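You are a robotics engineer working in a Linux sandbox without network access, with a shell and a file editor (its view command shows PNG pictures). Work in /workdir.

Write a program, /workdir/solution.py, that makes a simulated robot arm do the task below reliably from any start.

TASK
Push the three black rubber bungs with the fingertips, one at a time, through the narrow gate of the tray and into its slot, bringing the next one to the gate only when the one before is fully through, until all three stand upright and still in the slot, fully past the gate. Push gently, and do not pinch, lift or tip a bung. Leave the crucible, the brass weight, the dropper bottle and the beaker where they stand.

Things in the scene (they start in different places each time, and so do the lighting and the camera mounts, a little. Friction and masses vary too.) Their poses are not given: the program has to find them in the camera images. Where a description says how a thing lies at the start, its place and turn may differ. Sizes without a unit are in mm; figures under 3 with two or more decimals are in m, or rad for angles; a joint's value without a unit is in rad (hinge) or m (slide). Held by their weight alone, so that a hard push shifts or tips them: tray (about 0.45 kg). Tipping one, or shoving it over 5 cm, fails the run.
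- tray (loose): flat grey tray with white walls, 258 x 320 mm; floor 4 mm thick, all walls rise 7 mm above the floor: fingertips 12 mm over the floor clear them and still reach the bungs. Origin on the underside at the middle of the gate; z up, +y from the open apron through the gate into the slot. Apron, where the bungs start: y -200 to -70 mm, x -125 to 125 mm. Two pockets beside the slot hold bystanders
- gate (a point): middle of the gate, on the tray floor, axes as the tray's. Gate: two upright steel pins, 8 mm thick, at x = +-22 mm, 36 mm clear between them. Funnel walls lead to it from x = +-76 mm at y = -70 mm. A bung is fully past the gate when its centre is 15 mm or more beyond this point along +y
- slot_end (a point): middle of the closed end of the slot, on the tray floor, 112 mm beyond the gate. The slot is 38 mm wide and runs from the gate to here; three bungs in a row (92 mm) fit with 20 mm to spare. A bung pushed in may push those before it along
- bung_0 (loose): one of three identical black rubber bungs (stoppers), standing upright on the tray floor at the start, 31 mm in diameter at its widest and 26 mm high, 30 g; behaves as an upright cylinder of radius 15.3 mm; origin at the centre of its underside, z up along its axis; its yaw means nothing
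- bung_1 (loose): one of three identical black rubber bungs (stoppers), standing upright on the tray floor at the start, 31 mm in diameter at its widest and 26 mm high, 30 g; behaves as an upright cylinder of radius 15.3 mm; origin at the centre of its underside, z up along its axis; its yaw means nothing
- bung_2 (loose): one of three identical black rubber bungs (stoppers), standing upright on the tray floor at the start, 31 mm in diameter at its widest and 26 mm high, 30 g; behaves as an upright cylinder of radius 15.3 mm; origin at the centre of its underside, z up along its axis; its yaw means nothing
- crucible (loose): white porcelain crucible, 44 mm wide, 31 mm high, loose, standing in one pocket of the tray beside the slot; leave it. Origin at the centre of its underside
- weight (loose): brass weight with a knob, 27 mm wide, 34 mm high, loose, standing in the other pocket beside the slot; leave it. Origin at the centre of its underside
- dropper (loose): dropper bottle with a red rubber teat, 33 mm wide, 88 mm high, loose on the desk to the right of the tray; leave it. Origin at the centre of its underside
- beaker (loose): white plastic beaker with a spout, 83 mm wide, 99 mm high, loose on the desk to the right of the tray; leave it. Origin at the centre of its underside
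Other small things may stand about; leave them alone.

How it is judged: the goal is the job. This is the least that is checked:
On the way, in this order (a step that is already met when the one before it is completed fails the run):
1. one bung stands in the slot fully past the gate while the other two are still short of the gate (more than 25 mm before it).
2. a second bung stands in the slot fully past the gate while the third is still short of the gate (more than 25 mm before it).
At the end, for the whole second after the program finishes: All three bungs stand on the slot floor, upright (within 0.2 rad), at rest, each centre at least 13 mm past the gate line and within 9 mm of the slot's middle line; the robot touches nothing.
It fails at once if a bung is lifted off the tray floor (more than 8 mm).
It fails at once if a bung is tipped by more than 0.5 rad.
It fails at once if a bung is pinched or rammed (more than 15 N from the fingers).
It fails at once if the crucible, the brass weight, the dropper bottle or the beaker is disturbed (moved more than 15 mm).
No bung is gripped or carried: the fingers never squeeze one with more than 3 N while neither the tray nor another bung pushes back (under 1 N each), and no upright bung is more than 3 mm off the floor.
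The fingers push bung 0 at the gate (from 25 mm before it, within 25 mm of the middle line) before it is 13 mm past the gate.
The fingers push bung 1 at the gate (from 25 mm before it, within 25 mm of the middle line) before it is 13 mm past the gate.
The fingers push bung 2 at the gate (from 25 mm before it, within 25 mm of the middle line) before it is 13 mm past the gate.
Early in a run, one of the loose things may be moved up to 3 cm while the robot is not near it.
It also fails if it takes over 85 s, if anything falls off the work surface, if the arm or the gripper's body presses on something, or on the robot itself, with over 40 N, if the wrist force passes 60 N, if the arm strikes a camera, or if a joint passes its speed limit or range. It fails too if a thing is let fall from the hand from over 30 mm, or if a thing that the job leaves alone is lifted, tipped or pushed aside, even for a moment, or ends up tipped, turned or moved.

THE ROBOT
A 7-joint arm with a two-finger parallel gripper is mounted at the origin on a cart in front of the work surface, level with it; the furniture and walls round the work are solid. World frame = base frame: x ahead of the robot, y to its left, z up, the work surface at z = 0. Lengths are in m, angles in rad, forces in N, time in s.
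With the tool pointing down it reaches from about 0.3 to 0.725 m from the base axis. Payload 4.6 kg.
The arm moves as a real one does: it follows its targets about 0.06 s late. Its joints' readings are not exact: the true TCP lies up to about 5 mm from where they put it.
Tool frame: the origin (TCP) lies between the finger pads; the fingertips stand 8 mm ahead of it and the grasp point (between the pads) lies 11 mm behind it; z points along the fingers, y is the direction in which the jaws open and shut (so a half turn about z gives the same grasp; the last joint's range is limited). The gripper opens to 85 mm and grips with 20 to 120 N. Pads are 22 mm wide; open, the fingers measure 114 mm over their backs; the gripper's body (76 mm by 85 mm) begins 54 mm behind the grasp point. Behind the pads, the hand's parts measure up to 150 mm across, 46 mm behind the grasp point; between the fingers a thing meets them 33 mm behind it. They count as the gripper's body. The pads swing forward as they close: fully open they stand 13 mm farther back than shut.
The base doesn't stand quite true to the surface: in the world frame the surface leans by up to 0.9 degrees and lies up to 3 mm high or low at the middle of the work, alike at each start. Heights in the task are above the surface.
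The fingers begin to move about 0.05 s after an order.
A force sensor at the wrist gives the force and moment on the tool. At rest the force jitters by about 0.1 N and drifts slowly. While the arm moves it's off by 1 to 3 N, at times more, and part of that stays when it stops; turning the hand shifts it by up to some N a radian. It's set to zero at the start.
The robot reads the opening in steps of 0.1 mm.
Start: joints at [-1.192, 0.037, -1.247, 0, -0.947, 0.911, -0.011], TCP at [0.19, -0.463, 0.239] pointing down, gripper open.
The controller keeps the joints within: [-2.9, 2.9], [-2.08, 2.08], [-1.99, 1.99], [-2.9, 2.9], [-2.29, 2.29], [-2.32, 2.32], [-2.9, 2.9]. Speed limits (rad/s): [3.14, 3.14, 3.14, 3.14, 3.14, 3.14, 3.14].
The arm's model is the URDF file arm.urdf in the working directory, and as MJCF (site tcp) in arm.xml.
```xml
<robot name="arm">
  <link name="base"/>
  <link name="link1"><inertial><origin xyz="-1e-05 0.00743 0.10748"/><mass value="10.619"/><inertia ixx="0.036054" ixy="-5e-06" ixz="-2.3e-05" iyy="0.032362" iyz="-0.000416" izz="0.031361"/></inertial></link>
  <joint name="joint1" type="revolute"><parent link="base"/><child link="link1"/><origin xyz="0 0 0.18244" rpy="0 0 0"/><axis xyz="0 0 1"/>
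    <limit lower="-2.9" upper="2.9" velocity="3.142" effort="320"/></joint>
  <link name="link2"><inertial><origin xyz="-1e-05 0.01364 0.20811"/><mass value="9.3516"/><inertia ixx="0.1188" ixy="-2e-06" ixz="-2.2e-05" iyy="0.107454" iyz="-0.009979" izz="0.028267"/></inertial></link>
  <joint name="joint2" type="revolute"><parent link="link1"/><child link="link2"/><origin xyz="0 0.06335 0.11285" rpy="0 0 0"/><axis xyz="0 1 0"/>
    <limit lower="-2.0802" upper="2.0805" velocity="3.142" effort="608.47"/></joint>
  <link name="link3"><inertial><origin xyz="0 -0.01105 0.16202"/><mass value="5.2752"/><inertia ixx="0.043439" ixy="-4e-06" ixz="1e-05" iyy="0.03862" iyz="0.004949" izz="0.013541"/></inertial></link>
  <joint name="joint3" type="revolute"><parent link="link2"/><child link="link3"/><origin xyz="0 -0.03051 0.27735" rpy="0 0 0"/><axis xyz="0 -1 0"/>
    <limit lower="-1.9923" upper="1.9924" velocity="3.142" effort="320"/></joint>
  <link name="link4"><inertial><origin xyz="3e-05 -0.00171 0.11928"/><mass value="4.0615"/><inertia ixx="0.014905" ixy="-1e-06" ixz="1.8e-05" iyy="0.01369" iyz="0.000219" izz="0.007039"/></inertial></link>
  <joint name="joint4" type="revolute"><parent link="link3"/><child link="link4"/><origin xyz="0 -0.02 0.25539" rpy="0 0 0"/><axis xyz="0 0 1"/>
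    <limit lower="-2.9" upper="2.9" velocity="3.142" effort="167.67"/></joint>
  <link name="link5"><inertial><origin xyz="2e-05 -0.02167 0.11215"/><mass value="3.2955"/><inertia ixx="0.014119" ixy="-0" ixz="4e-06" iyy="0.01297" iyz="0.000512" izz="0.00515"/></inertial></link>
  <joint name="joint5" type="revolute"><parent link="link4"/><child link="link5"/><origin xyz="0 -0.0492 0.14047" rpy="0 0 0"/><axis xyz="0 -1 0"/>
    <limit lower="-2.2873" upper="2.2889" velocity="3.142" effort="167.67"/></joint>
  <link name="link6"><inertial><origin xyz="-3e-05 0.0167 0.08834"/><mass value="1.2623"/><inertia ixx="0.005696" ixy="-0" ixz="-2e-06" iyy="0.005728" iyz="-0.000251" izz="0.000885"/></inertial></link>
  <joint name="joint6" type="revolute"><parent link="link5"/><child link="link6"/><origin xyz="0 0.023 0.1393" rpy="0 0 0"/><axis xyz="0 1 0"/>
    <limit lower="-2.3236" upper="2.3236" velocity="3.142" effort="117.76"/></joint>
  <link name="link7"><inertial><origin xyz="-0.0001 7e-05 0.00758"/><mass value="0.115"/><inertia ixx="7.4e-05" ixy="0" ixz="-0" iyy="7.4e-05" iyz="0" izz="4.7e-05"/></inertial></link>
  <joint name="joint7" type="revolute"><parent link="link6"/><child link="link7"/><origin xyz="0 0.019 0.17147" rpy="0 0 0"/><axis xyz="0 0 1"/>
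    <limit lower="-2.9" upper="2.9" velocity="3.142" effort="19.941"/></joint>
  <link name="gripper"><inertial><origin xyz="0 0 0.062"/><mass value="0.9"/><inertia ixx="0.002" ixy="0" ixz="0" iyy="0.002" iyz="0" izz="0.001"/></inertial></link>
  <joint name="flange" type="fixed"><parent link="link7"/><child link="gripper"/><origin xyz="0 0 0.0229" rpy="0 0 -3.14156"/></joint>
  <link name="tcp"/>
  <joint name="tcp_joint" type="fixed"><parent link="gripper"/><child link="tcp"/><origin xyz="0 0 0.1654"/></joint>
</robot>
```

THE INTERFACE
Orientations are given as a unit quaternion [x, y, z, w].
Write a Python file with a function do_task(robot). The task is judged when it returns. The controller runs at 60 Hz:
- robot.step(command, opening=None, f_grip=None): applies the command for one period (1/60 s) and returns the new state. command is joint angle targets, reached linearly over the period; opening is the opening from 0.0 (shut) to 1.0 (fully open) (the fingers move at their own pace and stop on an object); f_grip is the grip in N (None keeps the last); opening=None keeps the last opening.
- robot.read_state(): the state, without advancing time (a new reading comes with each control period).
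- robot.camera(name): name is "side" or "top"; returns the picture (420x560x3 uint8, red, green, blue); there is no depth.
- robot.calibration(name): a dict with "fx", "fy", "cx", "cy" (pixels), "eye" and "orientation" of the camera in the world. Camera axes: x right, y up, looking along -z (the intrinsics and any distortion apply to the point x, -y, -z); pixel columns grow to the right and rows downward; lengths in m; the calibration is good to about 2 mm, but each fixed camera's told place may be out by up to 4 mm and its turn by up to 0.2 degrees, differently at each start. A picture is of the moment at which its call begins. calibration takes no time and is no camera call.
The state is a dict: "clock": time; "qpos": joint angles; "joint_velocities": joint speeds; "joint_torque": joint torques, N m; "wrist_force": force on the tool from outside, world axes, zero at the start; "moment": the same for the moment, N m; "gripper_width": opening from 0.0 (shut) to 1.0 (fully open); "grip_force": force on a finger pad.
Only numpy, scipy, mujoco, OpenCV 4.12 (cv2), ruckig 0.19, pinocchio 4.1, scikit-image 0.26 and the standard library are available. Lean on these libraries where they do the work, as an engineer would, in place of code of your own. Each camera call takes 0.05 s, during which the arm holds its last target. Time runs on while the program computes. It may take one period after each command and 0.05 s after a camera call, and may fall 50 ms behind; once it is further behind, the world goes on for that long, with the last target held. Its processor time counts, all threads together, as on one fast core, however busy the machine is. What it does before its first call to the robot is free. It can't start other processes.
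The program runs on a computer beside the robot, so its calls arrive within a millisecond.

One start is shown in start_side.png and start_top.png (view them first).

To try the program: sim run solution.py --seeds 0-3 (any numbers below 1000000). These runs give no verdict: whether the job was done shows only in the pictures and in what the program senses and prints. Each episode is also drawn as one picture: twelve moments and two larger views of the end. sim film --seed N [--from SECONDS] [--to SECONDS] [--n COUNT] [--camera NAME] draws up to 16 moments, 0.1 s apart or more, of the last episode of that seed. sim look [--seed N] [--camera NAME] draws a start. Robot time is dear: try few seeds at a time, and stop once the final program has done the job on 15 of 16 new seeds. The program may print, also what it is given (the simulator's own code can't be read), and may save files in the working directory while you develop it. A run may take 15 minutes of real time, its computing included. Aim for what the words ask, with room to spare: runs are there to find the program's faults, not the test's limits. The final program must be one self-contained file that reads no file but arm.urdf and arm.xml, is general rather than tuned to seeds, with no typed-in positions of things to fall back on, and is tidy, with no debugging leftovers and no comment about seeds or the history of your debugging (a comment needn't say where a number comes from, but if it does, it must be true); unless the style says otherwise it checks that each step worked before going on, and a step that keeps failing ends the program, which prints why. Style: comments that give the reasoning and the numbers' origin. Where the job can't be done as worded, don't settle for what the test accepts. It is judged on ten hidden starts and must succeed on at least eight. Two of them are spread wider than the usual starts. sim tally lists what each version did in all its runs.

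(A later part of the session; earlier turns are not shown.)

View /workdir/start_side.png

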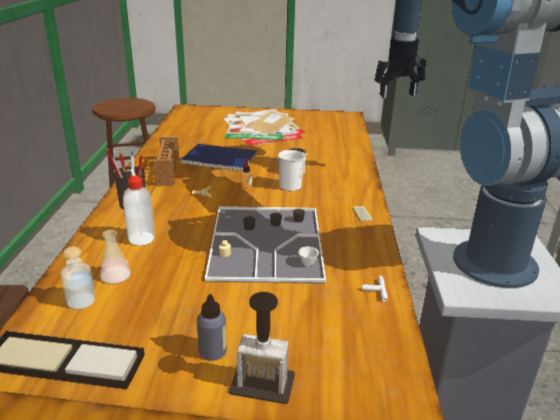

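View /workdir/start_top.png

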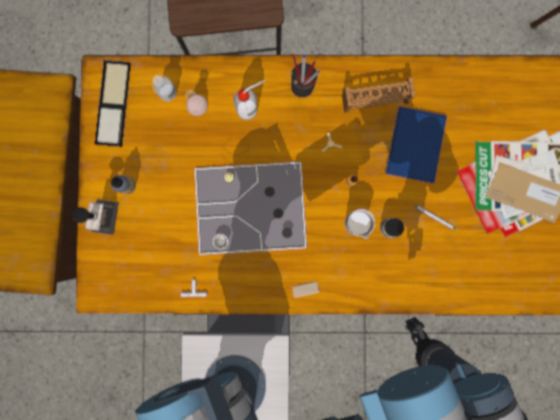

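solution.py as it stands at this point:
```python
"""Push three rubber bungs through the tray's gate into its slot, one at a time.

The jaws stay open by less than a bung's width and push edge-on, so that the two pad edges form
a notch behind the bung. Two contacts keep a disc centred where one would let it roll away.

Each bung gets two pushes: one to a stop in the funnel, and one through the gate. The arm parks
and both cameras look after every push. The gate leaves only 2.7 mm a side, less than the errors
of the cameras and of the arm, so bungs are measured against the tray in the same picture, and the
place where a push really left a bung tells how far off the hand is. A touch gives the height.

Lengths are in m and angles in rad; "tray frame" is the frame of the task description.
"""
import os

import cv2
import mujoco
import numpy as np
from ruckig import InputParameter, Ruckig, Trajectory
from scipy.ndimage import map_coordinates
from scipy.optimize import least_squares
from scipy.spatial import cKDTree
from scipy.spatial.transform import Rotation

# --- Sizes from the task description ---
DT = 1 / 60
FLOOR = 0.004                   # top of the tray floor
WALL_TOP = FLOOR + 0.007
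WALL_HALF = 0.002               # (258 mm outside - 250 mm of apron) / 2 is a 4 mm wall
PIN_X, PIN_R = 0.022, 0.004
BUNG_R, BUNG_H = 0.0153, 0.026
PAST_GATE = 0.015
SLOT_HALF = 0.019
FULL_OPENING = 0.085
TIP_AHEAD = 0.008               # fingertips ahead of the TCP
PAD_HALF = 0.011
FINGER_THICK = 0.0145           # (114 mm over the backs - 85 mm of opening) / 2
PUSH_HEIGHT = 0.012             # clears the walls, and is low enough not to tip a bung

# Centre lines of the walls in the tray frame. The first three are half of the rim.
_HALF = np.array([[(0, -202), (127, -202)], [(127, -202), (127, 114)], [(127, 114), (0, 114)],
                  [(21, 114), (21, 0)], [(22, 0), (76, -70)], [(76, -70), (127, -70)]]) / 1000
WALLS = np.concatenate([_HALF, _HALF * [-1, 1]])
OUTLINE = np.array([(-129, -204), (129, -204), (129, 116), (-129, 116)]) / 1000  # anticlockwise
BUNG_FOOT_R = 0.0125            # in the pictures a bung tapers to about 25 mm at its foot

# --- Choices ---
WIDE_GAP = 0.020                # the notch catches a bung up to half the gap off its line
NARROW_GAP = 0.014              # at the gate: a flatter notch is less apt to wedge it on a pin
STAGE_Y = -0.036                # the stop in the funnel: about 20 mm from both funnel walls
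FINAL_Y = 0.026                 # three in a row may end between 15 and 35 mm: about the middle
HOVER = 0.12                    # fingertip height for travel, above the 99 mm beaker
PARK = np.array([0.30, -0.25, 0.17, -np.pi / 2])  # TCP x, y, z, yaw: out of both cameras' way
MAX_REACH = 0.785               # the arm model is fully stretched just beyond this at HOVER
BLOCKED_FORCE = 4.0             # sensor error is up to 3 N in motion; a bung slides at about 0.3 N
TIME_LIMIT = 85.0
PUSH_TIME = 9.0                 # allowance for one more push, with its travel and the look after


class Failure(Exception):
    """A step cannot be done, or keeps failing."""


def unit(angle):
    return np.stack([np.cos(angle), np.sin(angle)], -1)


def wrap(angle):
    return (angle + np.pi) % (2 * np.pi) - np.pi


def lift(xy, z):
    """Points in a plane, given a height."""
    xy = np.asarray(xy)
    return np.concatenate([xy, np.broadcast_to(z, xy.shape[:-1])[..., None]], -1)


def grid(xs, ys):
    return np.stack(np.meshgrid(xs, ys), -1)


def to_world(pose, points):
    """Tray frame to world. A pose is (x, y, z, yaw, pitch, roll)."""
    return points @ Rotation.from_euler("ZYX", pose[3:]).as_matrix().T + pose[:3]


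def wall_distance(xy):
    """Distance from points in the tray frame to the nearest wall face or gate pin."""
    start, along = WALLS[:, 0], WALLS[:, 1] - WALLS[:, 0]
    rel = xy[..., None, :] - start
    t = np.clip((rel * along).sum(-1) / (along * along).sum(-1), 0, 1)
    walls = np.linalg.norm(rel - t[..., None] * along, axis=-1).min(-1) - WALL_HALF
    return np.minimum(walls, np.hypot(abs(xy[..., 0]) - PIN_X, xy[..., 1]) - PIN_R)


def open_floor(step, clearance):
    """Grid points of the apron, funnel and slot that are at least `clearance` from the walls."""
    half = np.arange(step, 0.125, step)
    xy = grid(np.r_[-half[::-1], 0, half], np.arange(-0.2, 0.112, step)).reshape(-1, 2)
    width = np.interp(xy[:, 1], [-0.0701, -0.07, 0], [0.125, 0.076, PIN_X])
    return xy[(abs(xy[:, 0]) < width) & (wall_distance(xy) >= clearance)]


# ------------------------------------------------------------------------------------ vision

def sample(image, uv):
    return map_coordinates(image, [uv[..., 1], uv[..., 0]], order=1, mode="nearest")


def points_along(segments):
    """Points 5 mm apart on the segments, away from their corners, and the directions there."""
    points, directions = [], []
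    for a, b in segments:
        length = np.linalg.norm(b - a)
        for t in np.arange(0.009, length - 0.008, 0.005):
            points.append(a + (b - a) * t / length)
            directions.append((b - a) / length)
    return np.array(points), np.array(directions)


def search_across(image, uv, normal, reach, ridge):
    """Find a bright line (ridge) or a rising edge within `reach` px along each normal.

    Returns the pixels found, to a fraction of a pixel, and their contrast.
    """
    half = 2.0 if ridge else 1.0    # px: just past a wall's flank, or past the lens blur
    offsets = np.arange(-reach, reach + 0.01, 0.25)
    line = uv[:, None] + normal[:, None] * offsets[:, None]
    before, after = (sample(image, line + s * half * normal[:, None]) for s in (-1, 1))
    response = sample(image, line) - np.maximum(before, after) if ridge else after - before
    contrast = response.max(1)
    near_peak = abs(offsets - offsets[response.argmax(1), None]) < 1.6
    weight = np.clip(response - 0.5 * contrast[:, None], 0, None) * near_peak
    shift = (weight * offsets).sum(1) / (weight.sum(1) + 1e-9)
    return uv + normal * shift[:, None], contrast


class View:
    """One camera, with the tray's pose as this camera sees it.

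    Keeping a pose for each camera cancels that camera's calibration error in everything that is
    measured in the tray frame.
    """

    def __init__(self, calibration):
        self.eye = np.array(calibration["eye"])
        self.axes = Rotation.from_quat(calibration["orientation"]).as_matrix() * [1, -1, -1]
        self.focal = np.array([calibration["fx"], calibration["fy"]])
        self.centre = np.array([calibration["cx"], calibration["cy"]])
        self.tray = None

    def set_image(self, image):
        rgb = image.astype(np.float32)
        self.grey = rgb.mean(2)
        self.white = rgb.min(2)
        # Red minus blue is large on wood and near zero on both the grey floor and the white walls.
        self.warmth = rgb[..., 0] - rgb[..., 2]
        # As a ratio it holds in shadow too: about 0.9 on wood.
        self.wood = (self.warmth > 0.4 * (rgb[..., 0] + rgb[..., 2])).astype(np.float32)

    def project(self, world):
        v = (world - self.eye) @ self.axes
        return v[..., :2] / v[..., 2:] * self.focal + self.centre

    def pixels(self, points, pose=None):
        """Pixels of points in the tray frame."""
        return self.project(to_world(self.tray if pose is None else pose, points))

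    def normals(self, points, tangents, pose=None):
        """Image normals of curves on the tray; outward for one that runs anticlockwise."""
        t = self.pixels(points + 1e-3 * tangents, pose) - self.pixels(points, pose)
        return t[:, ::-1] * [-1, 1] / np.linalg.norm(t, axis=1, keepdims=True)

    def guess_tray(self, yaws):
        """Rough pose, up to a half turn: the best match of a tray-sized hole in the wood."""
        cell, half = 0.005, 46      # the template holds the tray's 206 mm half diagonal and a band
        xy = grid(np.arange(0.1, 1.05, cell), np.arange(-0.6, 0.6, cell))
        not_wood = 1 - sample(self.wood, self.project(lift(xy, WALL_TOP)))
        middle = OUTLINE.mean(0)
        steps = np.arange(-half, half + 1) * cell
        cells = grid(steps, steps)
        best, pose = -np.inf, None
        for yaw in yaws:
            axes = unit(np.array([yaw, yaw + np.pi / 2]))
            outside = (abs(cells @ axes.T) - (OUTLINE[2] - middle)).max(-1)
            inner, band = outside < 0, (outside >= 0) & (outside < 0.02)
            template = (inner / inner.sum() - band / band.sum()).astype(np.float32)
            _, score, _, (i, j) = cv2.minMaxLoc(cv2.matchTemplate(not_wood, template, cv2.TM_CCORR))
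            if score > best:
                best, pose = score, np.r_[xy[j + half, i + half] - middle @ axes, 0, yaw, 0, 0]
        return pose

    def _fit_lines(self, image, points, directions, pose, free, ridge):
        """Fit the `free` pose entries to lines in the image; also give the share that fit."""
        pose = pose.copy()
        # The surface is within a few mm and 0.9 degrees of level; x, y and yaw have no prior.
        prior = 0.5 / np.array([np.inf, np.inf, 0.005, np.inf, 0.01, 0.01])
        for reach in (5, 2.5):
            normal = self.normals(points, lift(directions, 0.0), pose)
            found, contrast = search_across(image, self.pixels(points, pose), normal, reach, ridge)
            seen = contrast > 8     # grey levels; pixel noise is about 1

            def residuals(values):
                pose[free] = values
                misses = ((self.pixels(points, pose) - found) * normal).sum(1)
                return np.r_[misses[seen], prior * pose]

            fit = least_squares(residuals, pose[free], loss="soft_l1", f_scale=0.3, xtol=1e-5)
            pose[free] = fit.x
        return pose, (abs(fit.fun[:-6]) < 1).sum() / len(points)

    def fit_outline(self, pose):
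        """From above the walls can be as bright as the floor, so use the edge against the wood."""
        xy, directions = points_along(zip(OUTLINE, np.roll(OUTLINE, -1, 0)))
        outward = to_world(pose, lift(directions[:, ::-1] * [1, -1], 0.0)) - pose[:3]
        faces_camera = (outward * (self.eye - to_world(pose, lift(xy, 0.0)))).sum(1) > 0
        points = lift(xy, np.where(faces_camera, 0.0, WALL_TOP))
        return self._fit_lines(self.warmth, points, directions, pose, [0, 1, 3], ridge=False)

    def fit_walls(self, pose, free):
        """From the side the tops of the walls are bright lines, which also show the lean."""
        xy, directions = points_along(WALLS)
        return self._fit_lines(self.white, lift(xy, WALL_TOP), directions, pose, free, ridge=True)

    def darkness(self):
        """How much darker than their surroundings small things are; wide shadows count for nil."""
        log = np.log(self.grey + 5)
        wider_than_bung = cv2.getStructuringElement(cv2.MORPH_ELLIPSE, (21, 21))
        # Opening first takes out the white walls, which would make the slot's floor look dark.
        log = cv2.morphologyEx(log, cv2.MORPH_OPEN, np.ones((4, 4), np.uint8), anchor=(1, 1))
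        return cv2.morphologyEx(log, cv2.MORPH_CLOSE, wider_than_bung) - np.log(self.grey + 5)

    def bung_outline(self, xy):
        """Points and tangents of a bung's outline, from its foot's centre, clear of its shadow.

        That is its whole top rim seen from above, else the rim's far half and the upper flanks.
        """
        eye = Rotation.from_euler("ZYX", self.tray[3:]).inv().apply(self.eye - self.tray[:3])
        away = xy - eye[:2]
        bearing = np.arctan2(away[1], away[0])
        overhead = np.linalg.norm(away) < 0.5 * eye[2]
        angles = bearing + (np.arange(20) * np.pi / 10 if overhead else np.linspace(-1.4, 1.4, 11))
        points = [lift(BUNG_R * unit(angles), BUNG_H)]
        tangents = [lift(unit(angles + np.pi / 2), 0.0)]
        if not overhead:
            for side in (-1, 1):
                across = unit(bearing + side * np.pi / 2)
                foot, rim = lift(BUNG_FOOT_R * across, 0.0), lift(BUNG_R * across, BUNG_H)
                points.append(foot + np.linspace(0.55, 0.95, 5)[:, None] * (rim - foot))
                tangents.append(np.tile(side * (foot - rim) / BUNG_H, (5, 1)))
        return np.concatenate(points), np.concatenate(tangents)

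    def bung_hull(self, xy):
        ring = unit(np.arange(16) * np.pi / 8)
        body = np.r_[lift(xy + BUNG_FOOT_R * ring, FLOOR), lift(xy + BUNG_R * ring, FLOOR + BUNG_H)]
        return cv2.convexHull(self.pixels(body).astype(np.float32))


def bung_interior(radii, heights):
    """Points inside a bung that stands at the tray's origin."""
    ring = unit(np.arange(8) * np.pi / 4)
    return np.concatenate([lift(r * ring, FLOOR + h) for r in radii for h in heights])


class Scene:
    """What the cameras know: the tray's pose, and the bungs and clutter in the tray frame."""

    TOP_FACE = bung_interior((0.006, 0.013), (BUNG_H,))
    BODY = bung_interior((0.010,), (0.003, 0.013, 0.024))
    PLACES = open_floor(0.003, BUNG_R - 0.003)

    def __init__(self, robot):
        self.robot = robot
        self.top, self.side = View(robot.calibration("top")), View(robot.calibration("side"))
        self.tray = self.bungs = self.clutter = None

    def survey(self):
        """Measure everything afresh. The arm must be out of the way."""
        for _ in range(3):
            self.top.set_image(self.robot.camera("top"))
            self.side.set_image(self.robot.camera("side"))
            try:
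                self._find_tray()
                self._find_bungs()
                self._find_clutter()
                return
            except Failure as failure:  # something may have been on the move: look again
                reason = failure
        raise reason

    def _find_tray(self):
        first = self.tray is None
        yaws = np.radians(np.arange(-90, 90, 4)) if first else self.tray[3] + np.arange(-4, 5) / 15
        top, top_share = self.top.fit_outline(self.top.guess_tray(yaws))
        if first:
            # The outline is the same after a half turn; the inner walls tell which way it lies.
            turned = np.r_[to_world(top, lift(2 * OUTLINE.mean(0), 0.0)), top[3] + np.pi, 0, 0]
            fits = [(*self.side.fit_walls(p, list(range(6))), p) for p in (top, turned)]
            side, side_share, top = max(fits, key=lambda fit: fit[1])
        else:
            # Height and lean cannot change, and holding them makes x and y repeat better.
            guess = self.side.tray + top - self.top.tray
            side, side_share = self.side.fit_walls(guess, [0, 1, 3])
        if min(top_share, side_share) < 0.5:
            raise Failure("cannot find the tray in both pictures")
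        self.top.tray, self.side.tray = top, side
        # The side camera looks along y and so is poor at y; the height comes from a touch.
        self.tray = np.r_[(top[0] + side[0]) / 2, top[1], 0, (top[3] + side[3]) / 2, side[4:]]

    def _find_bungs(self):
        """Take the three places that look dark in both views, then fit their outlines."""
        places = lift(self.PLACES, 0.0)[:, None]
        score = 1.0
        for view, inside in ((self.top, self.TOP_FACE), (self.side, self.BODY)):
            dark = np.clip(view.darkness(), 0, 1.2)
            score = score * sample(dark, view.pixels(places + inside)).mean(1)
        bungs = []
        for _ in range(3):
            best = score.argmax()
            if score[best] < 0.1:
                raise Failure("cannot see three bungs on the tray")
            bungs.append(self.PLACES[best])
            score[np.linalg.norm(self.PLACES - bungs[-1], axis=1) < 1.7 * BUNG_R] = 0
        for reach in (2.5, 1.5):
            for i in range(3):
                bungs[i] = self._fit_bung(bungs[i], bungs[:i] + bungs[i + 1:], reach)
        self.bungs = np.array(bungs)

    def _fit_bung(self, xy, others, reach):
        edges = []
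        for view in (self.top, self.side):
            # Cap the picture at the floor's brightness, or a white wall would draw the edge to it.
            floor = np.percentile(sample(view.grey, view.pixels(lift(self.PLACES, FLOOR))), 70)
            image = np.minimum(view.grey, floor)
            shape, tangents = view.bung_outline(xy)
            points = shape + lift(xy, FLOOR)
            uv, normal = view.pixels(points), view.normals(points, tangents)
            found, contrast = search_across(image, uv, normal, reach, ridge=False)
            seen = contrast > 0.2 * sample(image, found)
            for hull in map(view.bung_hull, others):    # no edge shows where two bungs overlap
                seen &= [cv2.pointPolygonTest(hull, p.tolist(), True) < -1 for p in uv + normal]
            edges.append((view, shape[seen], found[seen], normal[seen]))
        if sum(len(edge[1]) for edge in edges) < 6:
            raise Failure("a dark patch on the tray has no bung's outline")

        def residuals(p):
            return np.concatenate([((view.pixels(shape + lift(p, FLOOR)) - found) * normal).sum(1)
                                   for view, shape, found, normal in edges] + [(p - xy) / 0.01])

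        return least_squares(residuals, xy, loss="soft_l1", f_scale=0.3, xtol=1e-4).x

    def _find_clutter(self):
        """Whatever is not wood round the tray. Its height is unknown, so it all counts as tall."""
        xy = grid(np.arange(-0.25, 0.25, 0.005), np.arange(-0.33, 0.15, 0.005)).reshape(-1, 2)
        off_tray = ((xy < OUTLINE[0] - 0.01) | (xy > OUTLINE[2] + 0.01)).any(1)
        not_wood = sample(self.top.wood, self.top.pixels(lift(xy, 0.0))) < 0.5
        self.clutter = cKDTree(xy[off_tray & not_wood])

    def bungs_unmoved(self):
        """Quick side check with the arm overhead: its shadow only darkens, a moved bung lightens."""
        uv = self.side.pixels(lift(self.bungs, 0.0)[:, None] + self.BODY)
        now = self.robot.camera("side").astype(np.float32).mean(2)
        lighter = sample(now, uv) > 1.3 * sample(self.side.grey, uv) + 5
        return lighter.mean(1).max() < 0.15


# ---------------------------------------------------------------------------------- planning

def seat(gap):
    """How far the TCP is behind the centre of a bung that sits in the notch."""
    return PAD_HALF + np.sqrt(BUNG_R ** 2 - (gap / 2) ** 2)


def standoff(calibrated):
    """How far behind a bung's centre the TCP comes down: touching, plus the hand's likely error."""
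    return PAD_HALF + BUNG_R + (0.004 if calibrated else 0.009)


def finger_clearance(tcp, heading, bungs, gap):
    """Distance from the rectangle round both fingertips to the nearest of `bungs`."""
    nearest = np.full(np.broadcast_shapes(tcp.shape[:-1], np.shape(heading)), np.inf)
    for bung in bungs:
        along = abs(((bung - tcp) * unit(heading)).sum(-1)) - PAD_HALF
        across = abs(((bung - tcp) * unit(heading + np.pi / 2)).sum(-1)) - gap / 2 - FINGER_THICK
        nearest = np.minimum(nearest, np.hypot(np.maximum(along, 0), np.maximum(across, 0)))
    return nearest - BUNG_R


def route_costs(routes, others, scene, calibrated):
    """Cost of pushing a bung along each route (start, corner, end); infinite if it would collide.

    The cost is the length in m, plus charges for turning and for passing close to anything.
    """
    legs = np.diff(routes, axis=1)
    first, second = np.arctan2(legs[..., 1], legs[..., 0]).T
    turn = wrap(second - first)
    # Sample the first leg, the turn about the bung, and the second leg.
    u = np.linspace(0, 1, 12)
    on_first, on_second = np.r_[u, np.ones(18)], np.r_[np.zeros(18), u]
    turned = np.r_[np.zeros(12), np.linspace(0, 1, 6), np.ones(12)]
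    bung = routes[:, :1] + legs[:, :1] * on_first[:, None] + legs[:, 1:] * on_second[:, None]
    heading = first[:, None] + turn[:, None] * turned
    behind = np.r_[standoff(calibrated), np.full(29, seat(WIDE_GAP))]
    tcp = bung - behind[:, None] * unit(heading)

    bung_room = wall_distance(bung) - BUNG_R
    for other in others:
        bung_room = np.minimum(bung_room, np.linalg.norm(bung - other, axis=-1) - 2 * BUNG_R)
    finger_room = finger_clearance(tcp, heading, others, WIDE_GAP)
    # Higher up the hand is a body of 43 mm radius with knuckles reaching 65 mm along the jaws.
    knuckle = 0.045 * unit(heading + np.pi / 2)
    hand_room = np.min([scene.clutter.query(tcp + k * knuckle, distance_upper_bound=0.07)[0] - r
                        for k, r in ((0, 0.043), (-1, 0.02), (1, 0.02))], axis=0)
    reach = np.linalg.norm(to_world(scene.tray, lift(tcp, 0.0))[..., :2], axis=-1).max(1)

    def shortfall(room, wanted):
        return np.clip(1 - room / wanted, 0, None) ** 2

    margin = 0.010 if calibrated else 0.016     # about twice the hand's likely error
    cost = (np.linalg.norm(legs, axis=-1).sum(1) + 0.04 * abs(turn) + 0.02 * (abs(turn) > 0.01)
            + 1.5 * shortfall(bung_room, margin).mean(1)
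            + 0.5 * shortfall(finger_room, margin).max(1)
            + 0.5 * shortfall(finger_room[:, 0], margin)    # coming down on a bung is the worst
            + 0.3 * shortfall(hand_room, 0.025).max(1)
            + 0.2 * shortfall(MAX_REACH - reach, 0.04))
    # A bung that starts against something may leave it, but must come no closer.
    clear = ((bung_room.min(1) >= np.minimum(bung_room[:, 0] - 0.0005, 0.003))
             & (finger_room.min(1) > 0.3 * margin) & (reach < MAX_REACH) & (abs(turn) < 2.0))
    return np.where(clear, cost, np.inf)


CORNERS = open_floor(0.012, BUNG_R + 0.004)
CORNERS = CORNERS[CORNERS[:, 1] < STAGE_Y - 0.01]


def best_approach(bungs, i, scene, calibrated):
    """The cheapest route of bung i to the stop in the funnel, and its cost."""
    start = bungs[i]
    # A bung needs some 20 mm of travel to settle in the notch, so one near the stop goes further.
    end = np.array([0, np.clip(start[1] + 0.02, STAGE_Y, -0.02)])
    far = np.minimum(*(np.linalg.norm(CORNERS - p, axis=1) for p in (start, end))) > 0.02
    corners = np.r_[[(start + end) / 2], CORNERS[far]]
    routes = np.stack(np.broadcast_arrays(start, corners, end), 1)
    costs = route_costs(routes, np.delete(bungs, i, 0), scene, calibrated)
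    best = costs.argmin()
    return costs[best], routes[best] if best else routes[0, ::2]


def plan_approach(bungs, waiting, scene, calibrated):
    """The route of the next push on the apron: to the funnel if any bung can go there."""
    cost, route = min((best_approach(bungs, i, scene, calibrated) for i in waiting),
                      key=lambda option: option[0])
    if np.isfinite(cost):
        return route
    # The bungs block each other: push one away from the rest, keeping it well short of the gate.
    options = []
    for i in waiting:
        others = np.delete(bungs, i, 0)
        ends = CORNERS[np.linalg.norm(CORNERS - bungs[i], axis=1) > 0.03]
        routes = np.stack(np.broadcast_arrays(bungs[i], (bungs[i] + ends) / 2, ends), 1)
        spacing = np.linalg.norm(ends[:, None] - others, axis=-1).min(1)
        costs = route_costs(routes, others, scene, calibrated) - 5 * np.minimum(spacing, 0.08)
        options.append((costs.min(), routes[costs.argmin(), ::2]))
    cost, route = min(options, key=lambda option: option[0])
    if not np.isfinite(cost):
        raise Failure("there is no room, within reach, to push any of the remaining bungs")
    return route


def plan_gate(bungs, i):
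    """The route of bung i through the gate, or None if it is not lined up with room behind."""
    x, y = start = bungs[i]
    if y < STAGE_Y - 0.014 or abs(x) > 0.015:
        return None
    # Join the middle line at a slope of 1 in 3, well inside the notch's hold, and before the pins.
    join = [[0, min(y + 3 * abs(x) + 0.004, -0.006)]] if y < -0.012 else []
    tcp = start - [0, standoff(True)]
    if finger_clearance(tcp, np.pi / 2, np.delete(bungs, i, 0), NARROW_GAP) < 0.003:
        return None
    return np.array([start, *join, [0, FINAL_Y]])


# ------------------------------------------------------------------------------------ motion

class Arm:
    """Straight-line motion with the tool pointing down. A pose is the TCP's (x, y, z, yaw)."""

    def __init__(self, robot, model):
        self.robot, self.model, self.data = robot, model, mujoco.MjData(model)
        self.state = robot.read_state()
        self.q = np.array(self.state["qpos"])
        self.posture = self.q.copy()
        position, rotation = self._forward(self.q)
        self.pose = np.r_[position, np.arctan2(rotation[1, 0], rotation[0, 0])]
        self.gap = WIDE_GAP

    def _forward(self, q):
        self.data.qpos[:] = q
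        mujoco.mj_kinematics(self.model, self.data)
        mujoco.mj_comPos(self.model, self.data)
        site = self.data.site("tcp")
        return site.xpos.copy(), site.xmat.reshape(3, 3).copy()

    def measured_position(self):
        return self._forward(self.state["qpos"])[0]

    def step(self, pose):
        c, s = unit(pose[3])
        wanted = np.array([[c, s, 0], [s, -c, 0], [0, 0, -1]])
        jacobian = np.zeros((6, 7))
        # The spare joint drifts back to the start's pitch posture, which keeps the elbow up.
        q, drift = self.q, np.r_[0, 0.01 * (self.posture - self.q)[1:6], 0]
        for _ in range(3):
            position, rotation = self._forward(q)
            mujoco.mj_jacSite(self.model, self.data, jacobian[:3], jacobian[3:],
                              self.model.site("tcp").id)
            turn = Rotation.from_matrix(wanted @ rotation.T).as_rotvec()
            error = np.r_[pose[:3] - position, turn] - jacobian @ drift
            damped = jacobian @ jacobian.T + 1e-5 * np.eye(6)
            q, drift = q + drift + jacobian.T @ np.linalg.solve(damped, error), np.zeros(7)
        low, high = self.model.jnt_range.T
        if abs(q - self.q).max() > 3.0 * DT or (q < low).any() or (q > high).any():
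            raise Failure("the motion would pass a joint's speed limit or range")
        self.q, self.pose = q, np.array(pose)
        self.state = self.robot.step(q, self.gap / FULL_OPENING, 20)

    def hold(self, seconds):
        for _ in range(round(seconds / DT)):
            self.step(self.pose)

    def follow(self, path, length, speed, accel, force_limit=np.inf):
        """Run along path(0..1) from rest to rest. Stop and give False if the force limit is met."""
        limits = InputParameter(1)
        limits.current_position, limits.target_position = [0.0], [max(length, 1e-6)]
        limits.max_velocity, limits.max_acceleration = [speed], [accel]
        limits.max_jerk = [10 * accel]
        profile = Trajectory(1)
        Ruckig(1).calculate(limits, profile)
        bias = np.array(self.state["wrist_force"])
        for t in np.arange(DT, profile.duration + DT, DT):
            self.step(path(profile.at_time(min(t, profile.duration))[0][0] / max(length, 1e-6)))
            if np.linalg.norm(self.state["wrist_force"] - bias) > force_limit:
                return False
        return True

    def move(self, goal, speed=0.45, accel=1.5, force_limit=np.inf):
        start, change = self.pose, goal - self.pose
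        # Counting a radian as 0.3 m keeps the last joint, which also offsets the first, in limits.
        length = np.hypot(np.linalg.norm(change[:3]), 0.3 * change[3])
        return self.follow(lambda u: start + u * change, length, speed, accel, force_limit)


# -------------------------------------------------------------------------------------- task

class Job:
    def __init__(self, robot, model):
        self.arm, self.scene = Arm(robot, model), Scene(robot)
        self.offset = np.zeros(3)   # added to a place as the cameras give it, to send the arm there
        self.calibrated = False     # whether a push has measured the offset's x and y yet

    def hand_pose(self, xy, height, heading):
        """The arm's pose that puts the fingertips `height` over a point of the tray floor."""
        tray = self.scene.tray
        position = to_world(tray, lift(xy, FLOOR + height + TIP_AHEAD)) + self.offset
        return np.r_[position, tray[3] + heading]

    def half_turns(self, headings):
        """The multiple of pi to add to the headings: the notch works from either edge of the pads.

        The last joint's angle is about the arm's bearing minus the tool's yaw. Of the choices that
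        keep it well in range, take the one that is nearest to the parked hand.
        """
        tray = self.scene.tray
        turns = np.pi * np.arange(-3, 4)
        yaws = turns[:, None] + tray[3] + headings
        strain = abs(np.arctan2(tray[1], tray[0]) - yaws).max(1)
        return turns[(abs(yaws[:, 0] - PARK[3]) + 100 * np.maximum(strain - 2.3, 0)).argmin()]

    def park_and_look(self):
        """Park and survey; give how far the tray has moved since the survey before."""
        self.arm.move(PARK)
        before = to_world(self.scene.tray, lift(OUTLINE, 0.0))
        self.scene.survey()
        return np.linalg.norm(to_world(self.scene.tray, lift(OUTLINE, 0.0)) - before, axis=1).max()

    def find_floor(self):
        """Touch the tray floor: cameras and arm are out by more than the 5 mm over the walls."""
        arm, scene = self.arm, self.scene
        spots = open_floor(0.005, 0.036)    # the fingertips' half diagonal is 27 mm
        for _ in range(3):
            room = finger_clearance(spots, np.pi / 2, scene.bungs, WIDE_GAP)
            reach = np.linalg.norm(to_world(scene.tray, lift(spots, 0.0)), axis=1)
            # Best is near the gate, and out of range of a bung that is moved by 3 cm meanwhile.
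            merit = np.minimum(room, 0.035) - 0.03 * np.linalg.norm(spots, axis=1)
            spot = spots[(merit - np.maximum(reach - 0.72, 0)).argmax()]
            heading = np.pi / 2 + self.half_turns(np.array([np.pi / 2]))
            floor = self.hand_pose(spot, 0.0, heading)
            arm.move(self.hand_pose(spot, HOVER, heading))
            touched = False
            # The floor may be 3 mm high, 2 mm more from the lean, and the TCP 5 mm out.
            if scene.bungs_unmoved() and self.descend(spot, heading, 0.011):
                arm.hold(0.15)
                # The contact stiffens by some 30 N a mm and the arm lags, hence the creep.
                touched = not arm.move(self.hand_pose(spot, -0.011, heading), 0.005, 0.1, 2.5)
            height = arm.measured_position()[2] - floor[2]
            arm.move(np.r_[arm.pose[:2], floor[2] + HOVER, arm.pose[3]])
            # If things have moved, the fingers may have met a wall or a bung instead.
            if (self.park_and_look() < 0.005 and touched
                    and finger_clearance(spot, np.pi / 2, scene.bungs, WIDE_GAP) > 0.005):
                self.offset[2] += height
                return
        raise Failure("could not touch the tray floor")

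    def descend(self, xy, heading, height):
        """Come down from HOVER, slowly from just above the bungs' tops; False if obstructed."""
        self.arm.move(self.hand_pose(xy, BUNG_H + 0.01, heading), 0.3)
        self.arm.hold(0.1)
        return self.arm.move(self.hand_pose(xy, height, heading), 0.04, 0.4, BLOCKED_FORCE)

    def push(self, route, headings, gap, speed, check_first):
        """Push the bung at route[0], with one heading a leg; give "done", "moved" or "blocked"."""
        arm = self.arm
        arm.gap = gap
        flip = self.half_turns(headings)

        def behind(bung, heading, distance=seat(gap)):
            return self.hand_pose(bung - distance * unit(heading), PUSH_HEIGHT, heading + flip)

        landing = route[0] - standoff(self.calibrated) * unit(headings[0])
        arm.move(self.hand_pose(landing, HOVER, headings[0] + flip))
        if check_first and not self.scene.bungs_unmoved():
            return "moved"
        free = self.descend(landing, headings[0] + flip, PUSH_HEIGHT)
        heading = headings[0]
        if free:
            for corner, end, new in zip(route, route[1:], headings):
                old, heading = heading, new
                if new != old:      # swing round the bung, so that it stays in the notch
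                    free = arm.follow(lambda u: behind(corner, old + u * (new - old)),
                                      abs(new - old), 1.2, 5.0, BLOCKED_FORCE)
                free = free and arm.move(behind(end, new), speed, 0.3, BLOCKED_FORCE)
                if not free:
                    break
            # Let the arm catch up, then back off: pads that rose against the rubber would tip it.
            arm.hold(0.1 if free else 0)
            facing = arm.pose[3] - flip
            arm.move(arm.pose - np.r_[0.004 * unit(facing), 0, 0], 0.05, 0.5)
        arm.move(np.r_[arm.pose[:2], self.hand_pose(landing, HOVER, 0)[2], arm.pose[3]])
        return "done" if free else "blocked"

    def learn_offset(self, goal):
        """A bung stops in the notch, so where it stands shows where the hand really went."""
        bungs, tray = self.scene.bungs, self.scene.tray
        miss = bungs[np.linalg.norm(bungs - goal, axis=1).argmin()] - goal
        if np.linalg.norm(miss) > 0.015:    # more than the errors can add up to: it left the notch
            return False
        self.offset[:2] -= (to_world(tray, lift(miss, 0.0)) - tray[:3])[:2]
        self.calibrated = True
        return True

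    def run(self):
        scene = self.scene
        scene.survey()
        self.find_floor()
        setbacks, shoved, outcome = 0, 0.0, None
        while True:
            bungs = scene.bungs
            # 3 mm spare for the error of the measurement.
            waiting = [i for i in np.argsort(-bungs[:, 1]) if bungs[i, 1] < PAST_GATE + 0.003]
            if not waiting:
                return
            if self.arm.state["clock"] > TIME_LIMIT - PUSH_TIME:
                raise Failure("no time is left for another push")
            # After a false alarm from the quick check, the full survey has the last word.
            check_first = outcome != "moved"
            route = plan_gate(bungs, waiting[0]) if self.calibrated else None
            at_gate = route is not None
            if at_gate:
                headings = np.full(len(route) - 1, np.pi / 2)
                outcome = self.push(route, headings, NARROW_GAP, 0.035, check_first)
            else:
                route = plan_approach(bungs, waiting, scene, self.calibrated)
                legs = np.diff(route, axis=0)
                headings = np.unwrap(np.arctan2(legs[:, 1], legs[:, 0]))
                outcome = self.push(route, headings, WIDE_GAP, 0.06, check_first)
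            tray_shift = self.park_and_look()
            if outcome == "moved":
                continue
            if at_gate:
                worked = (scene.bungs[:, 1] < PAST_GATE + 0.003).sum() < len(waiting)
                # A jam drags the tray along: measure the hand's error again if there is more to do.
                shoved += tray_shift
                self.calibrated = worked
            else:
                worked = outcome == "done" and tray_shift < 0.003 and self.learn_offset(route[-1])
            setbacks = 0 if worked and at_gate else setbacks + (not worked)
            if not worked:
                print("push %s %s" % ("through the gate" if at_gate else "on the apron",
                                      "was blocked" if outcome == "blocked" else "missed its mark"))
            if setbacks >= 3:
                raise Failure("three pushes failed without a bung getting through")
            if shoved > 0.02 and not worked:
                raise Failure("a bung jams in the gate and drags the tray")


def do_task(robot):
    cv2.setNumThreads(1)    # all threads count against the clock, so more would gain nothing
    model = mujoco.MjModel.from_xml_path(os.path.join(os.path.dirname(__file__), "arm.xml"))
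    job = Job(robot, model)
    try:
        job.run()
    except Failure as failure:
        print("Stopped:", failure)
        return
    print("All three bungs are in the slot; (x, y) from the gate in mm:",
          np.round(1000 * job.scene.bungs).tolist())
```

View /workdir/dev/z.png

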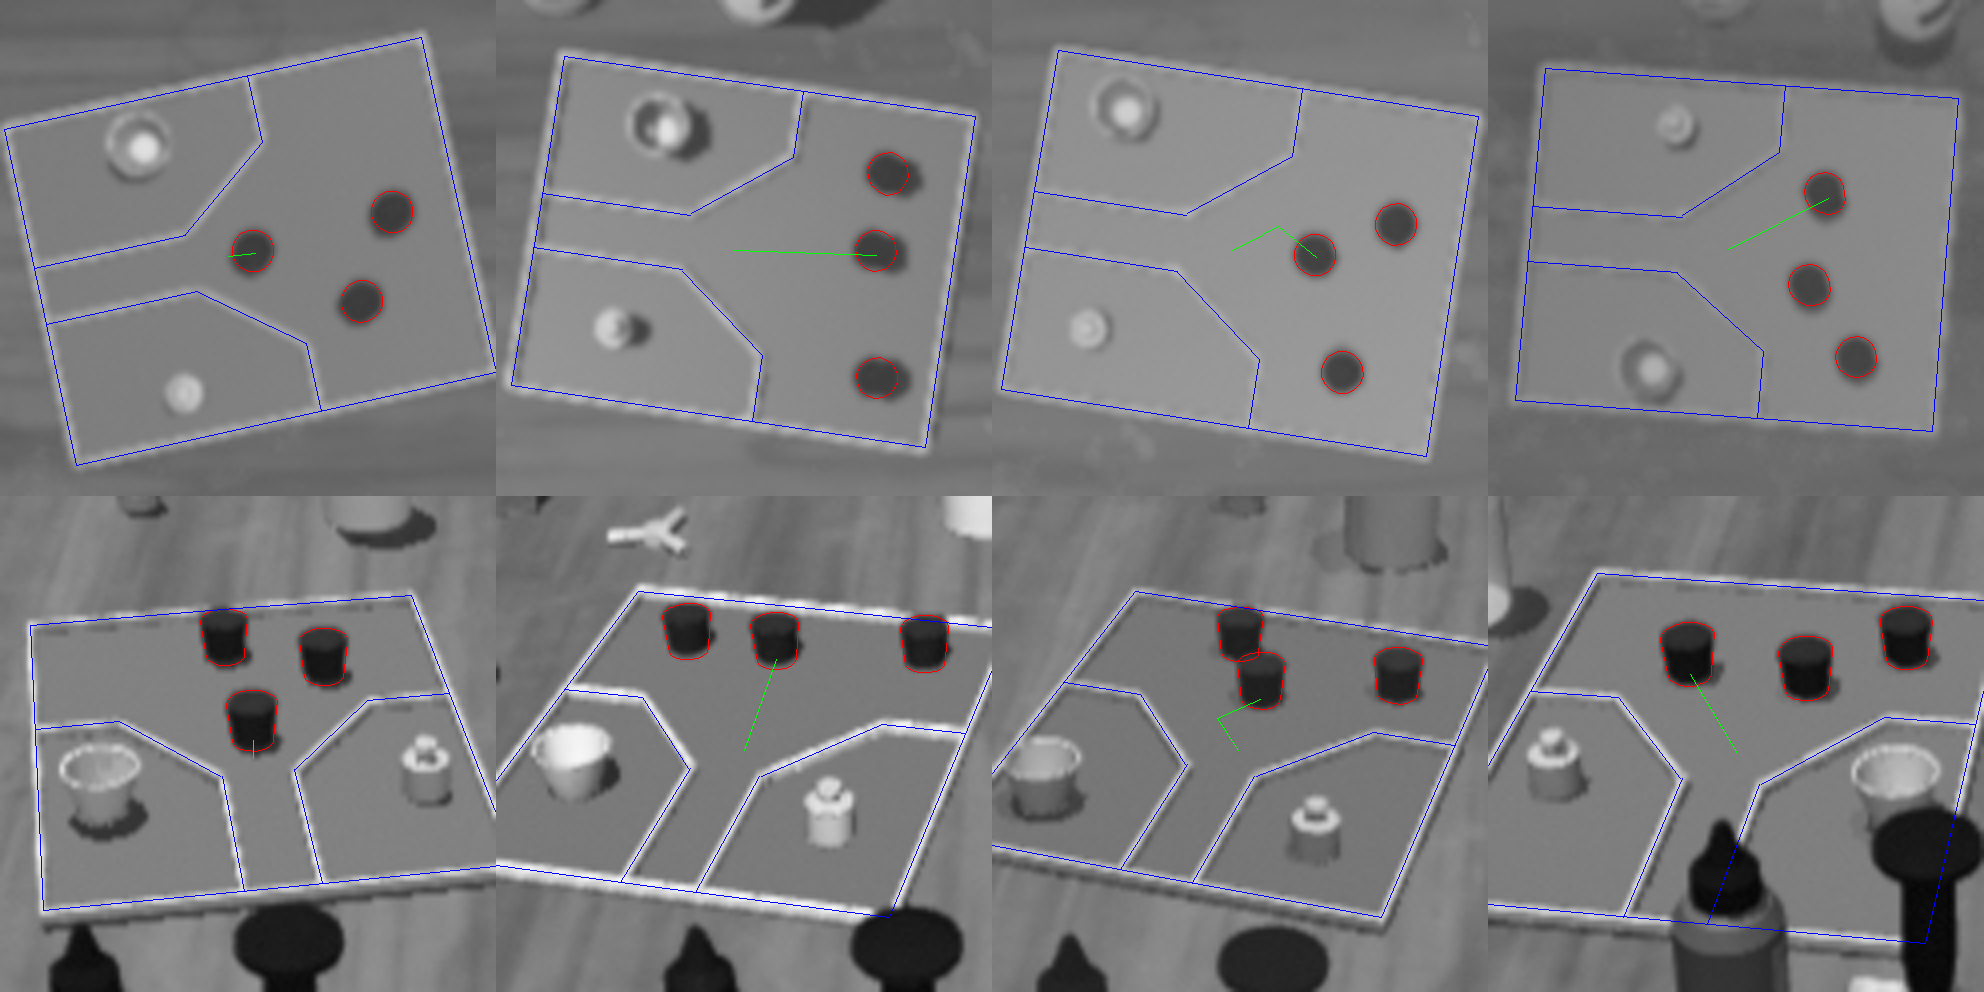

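```bash
cd /workdir; python - <<'E'
s=open('solution.py').read()
a=s.index("        score = 1.0\n"); b=s.index("        bungs = []\n")
s=s[:a]+'''        above, beside = (
            sample(np.clip(view.darkness(), 0, 1.2), view.pixels(places + inside)).mean(1)
            for view, inside in ((self.top, self.TOP_FACE), (self.side, self.BODY)))
        # The side view tells a bung from a shadow, but things on the desk may hide the slot from it.
        score = above * np.where(self.PLACES[:, 1] > 0, 1.0, beside)
'''+s[b:]
open('solution.py','w').write(s)
E
cat > dev/wrap.py <<'E'
import sys,pickle,os; sys.path.insert(0,'/workdir')
import numpy as np, solution as S
np.set_printoptions(precision=1,suppress=True,linewidth=170)
class Rec:
    def __init__(s,r): s.r=r; s.log=[]; s.ims=[]; s.t=0
    def step(s,q,*a):
        st=s.r.step(q,*a); s.t=st['clock']; s.log.append(np.r_[s.t,st['wrist_force'],st['grip_force'],q]); return st
    def read_state(s): return s.r.read_state()
    def calibration(s,n): return s.r.calibration(n)
    def camera(s,n):
        im=s.r.camera(n); s.ims.append((s.t,n,im)); return im
def do_task(robot):
    r=Rec(robot)
    sv=S.Scene.survey
    def survey(sc):
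        sv(sc); print('%.1f'%r.t,'tray',sc.tray[[0,1,3]]*1e3,'bungs',sc.bungs.ravel()*1e3)
    S.Scene.survey=survey
    pu=S.Job.push
    def push(j,route,*a):
        o=pu(j,route,*a); print('   push',route.ravel()*1e3,'off',j.offset*1e3,o); return o
    S.Job.push=push
    fo=S.Arm.follow; pk=[]
    def follow(a,path,length,speed,accel,lim=np.inf):
        n=len(r.log); b=np.array(a.state['wrist_force']); o=fo(a,path,length,speed,accel,lim)
        if np.isfinite(lim): pk.append(np.linalg.norm(np.array(r.log[n:])[:,1:4]-b,axis=1).max())
        return o
    S.Arm.follow=follow
    try: S.do_task(r)
    finally:
        print('peaks',np.array(pk))
        cal={n:robot.calibration(n) for n in('top','side')}
        pickle.dump((np.array(r.log),r.ims,cal),open('/workdir/dev/r_%d.pkl'%(cal['top']['eye'][0]*1e6),'wb')); print('file',int(cal['top']['eye'][0]*1e6))
E
sim run dev/wrap.py --seeds 0-0
```

```text
seed 0: ran (57.67 s, 0.07 s of it while the program computed)
  peaks (forces smoothed over 0.04 s; joint_speed as a share of its limit): {'wrist_N': 7.68, 'joint_speed': 0.55}
  printed:
    0.0 tray [ 529.    55.3 -214.1] bungs [ -22.7  -87.8  -39.4 -155.6   80.3 -138.8]
    8.2 tray [ 528.9   55.3 -212.7] bungs [ -22.7  -87.7  -39.5 -155.6   80.3 -138.8]
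       push [-22.7 -87.7   0.  -80.    0.  -36. ] off [ 0.   0.  -1.3] done
    18.4 tray [ 528.9   55.3 -212.6] bungs [   4.9  -39.4  -39.5 -155.6   80.2 -138.8]
       push [  4.9 -39.4   0.  -20.6   0.   26. ] off [-4.1  4.3 -1.3] done
    26.0 tray [ 528.9   55.3 -212.6] bungs [  -2.4   24.3  -39.6 -155.6   80.2 -138.9]
       push [ -39.6 -155.6    0.   -36. ] off [-4.1  4.3 -1.3] done
    33.4 tray [ 528.9   55.3 -212.7] bungs [  -2.3   23.5   -2.9  -38.    80.2 -138.9]
       push [ -2.9 -38.    0.  -25.4   0.   26. ] off [-0.9  5.6 -1.3] done
    41.0 tray [ 528.9   55.3 -212.6] bungs [   0.3   26.1   -2.9   57.1   80.2 -138.9]
       push [  80.2 -138.9    0.   -36. ] off [-0.9  5.6 -1.3] done
    48.8 tray [ 528.9   55.3 -212.7] bungs [  0.3  24.8  -2.9  57.2   0.3 -36.1]
       push [  0.3 -36.1   0.  -31.    0.   26. ] off [-1.2  5.8 -1.3] done
    56.3 tray [ 529.    55.3 -212.7] bungs [-3.5 87.8  0.1 26.   1.6 57.3]
    All three bungs are in the slot; (x, y) from the gate in mm: [[-3.0, 88.0], [0.0, 26.0], [2.0, 57.0]]
    peaks [1.8 4.9 2.3 2.1 3.1 1.6 1.3 1.5 1.5 1.4 1.9 1.4 1.1 1.8 1.4 1.9 1.4 1.5 1.8]
    file 453379
seed 0 drawn, picture: /workdir/pics/film_9_0.png
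1 run
```

View /workdir/pics/film_9_0.png

```bash
cd /workdir; sim film --seed 0 --from 10.5 --to 17 --n 16 --camera side
```

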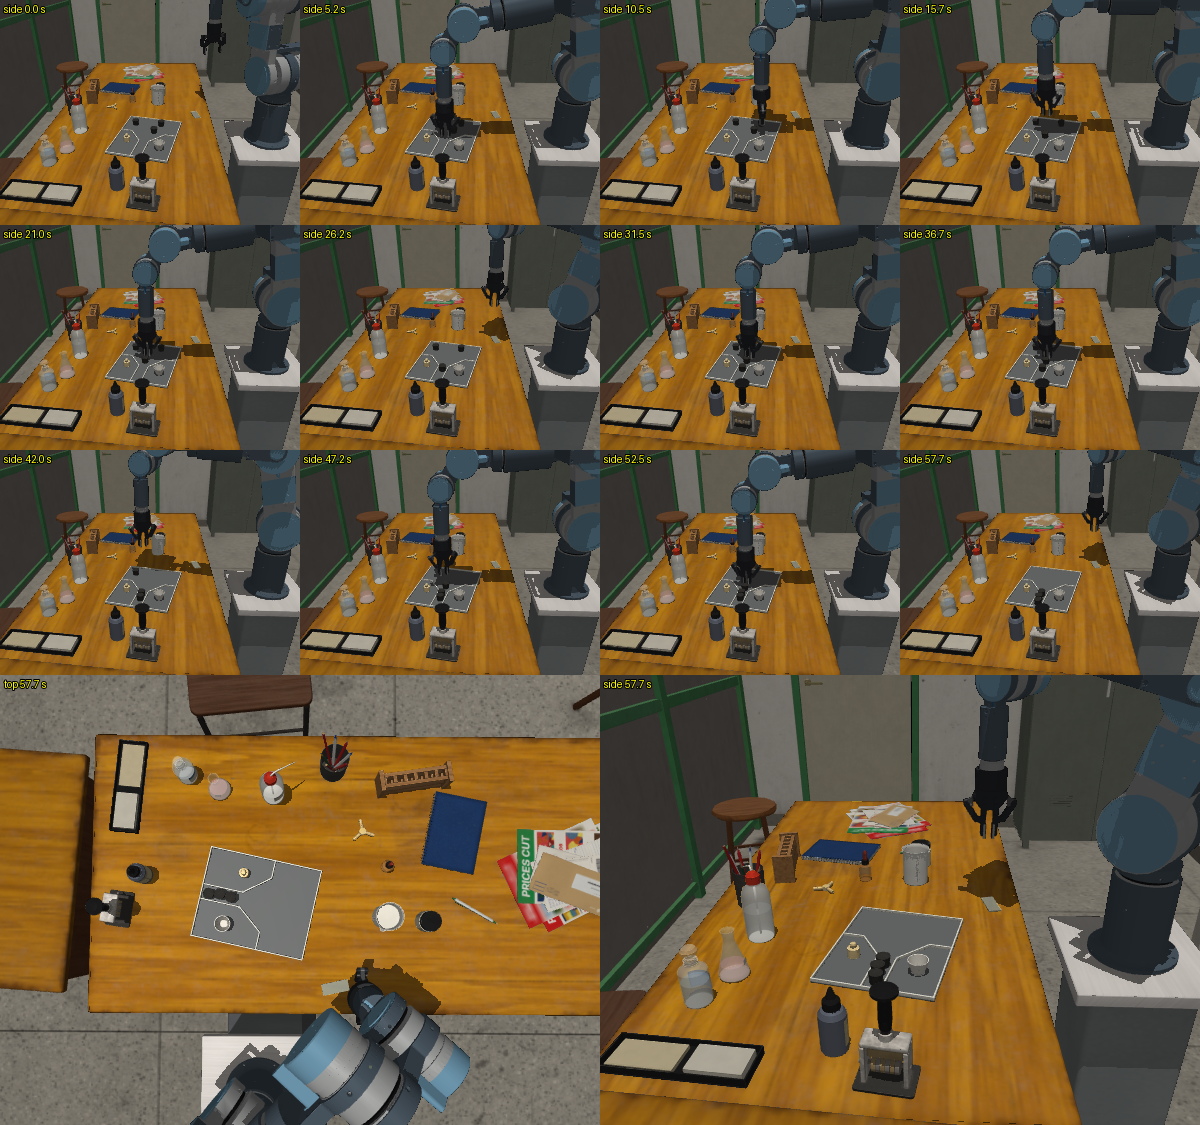

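```text
picture: /workdir/pics/part_0_0.png
```

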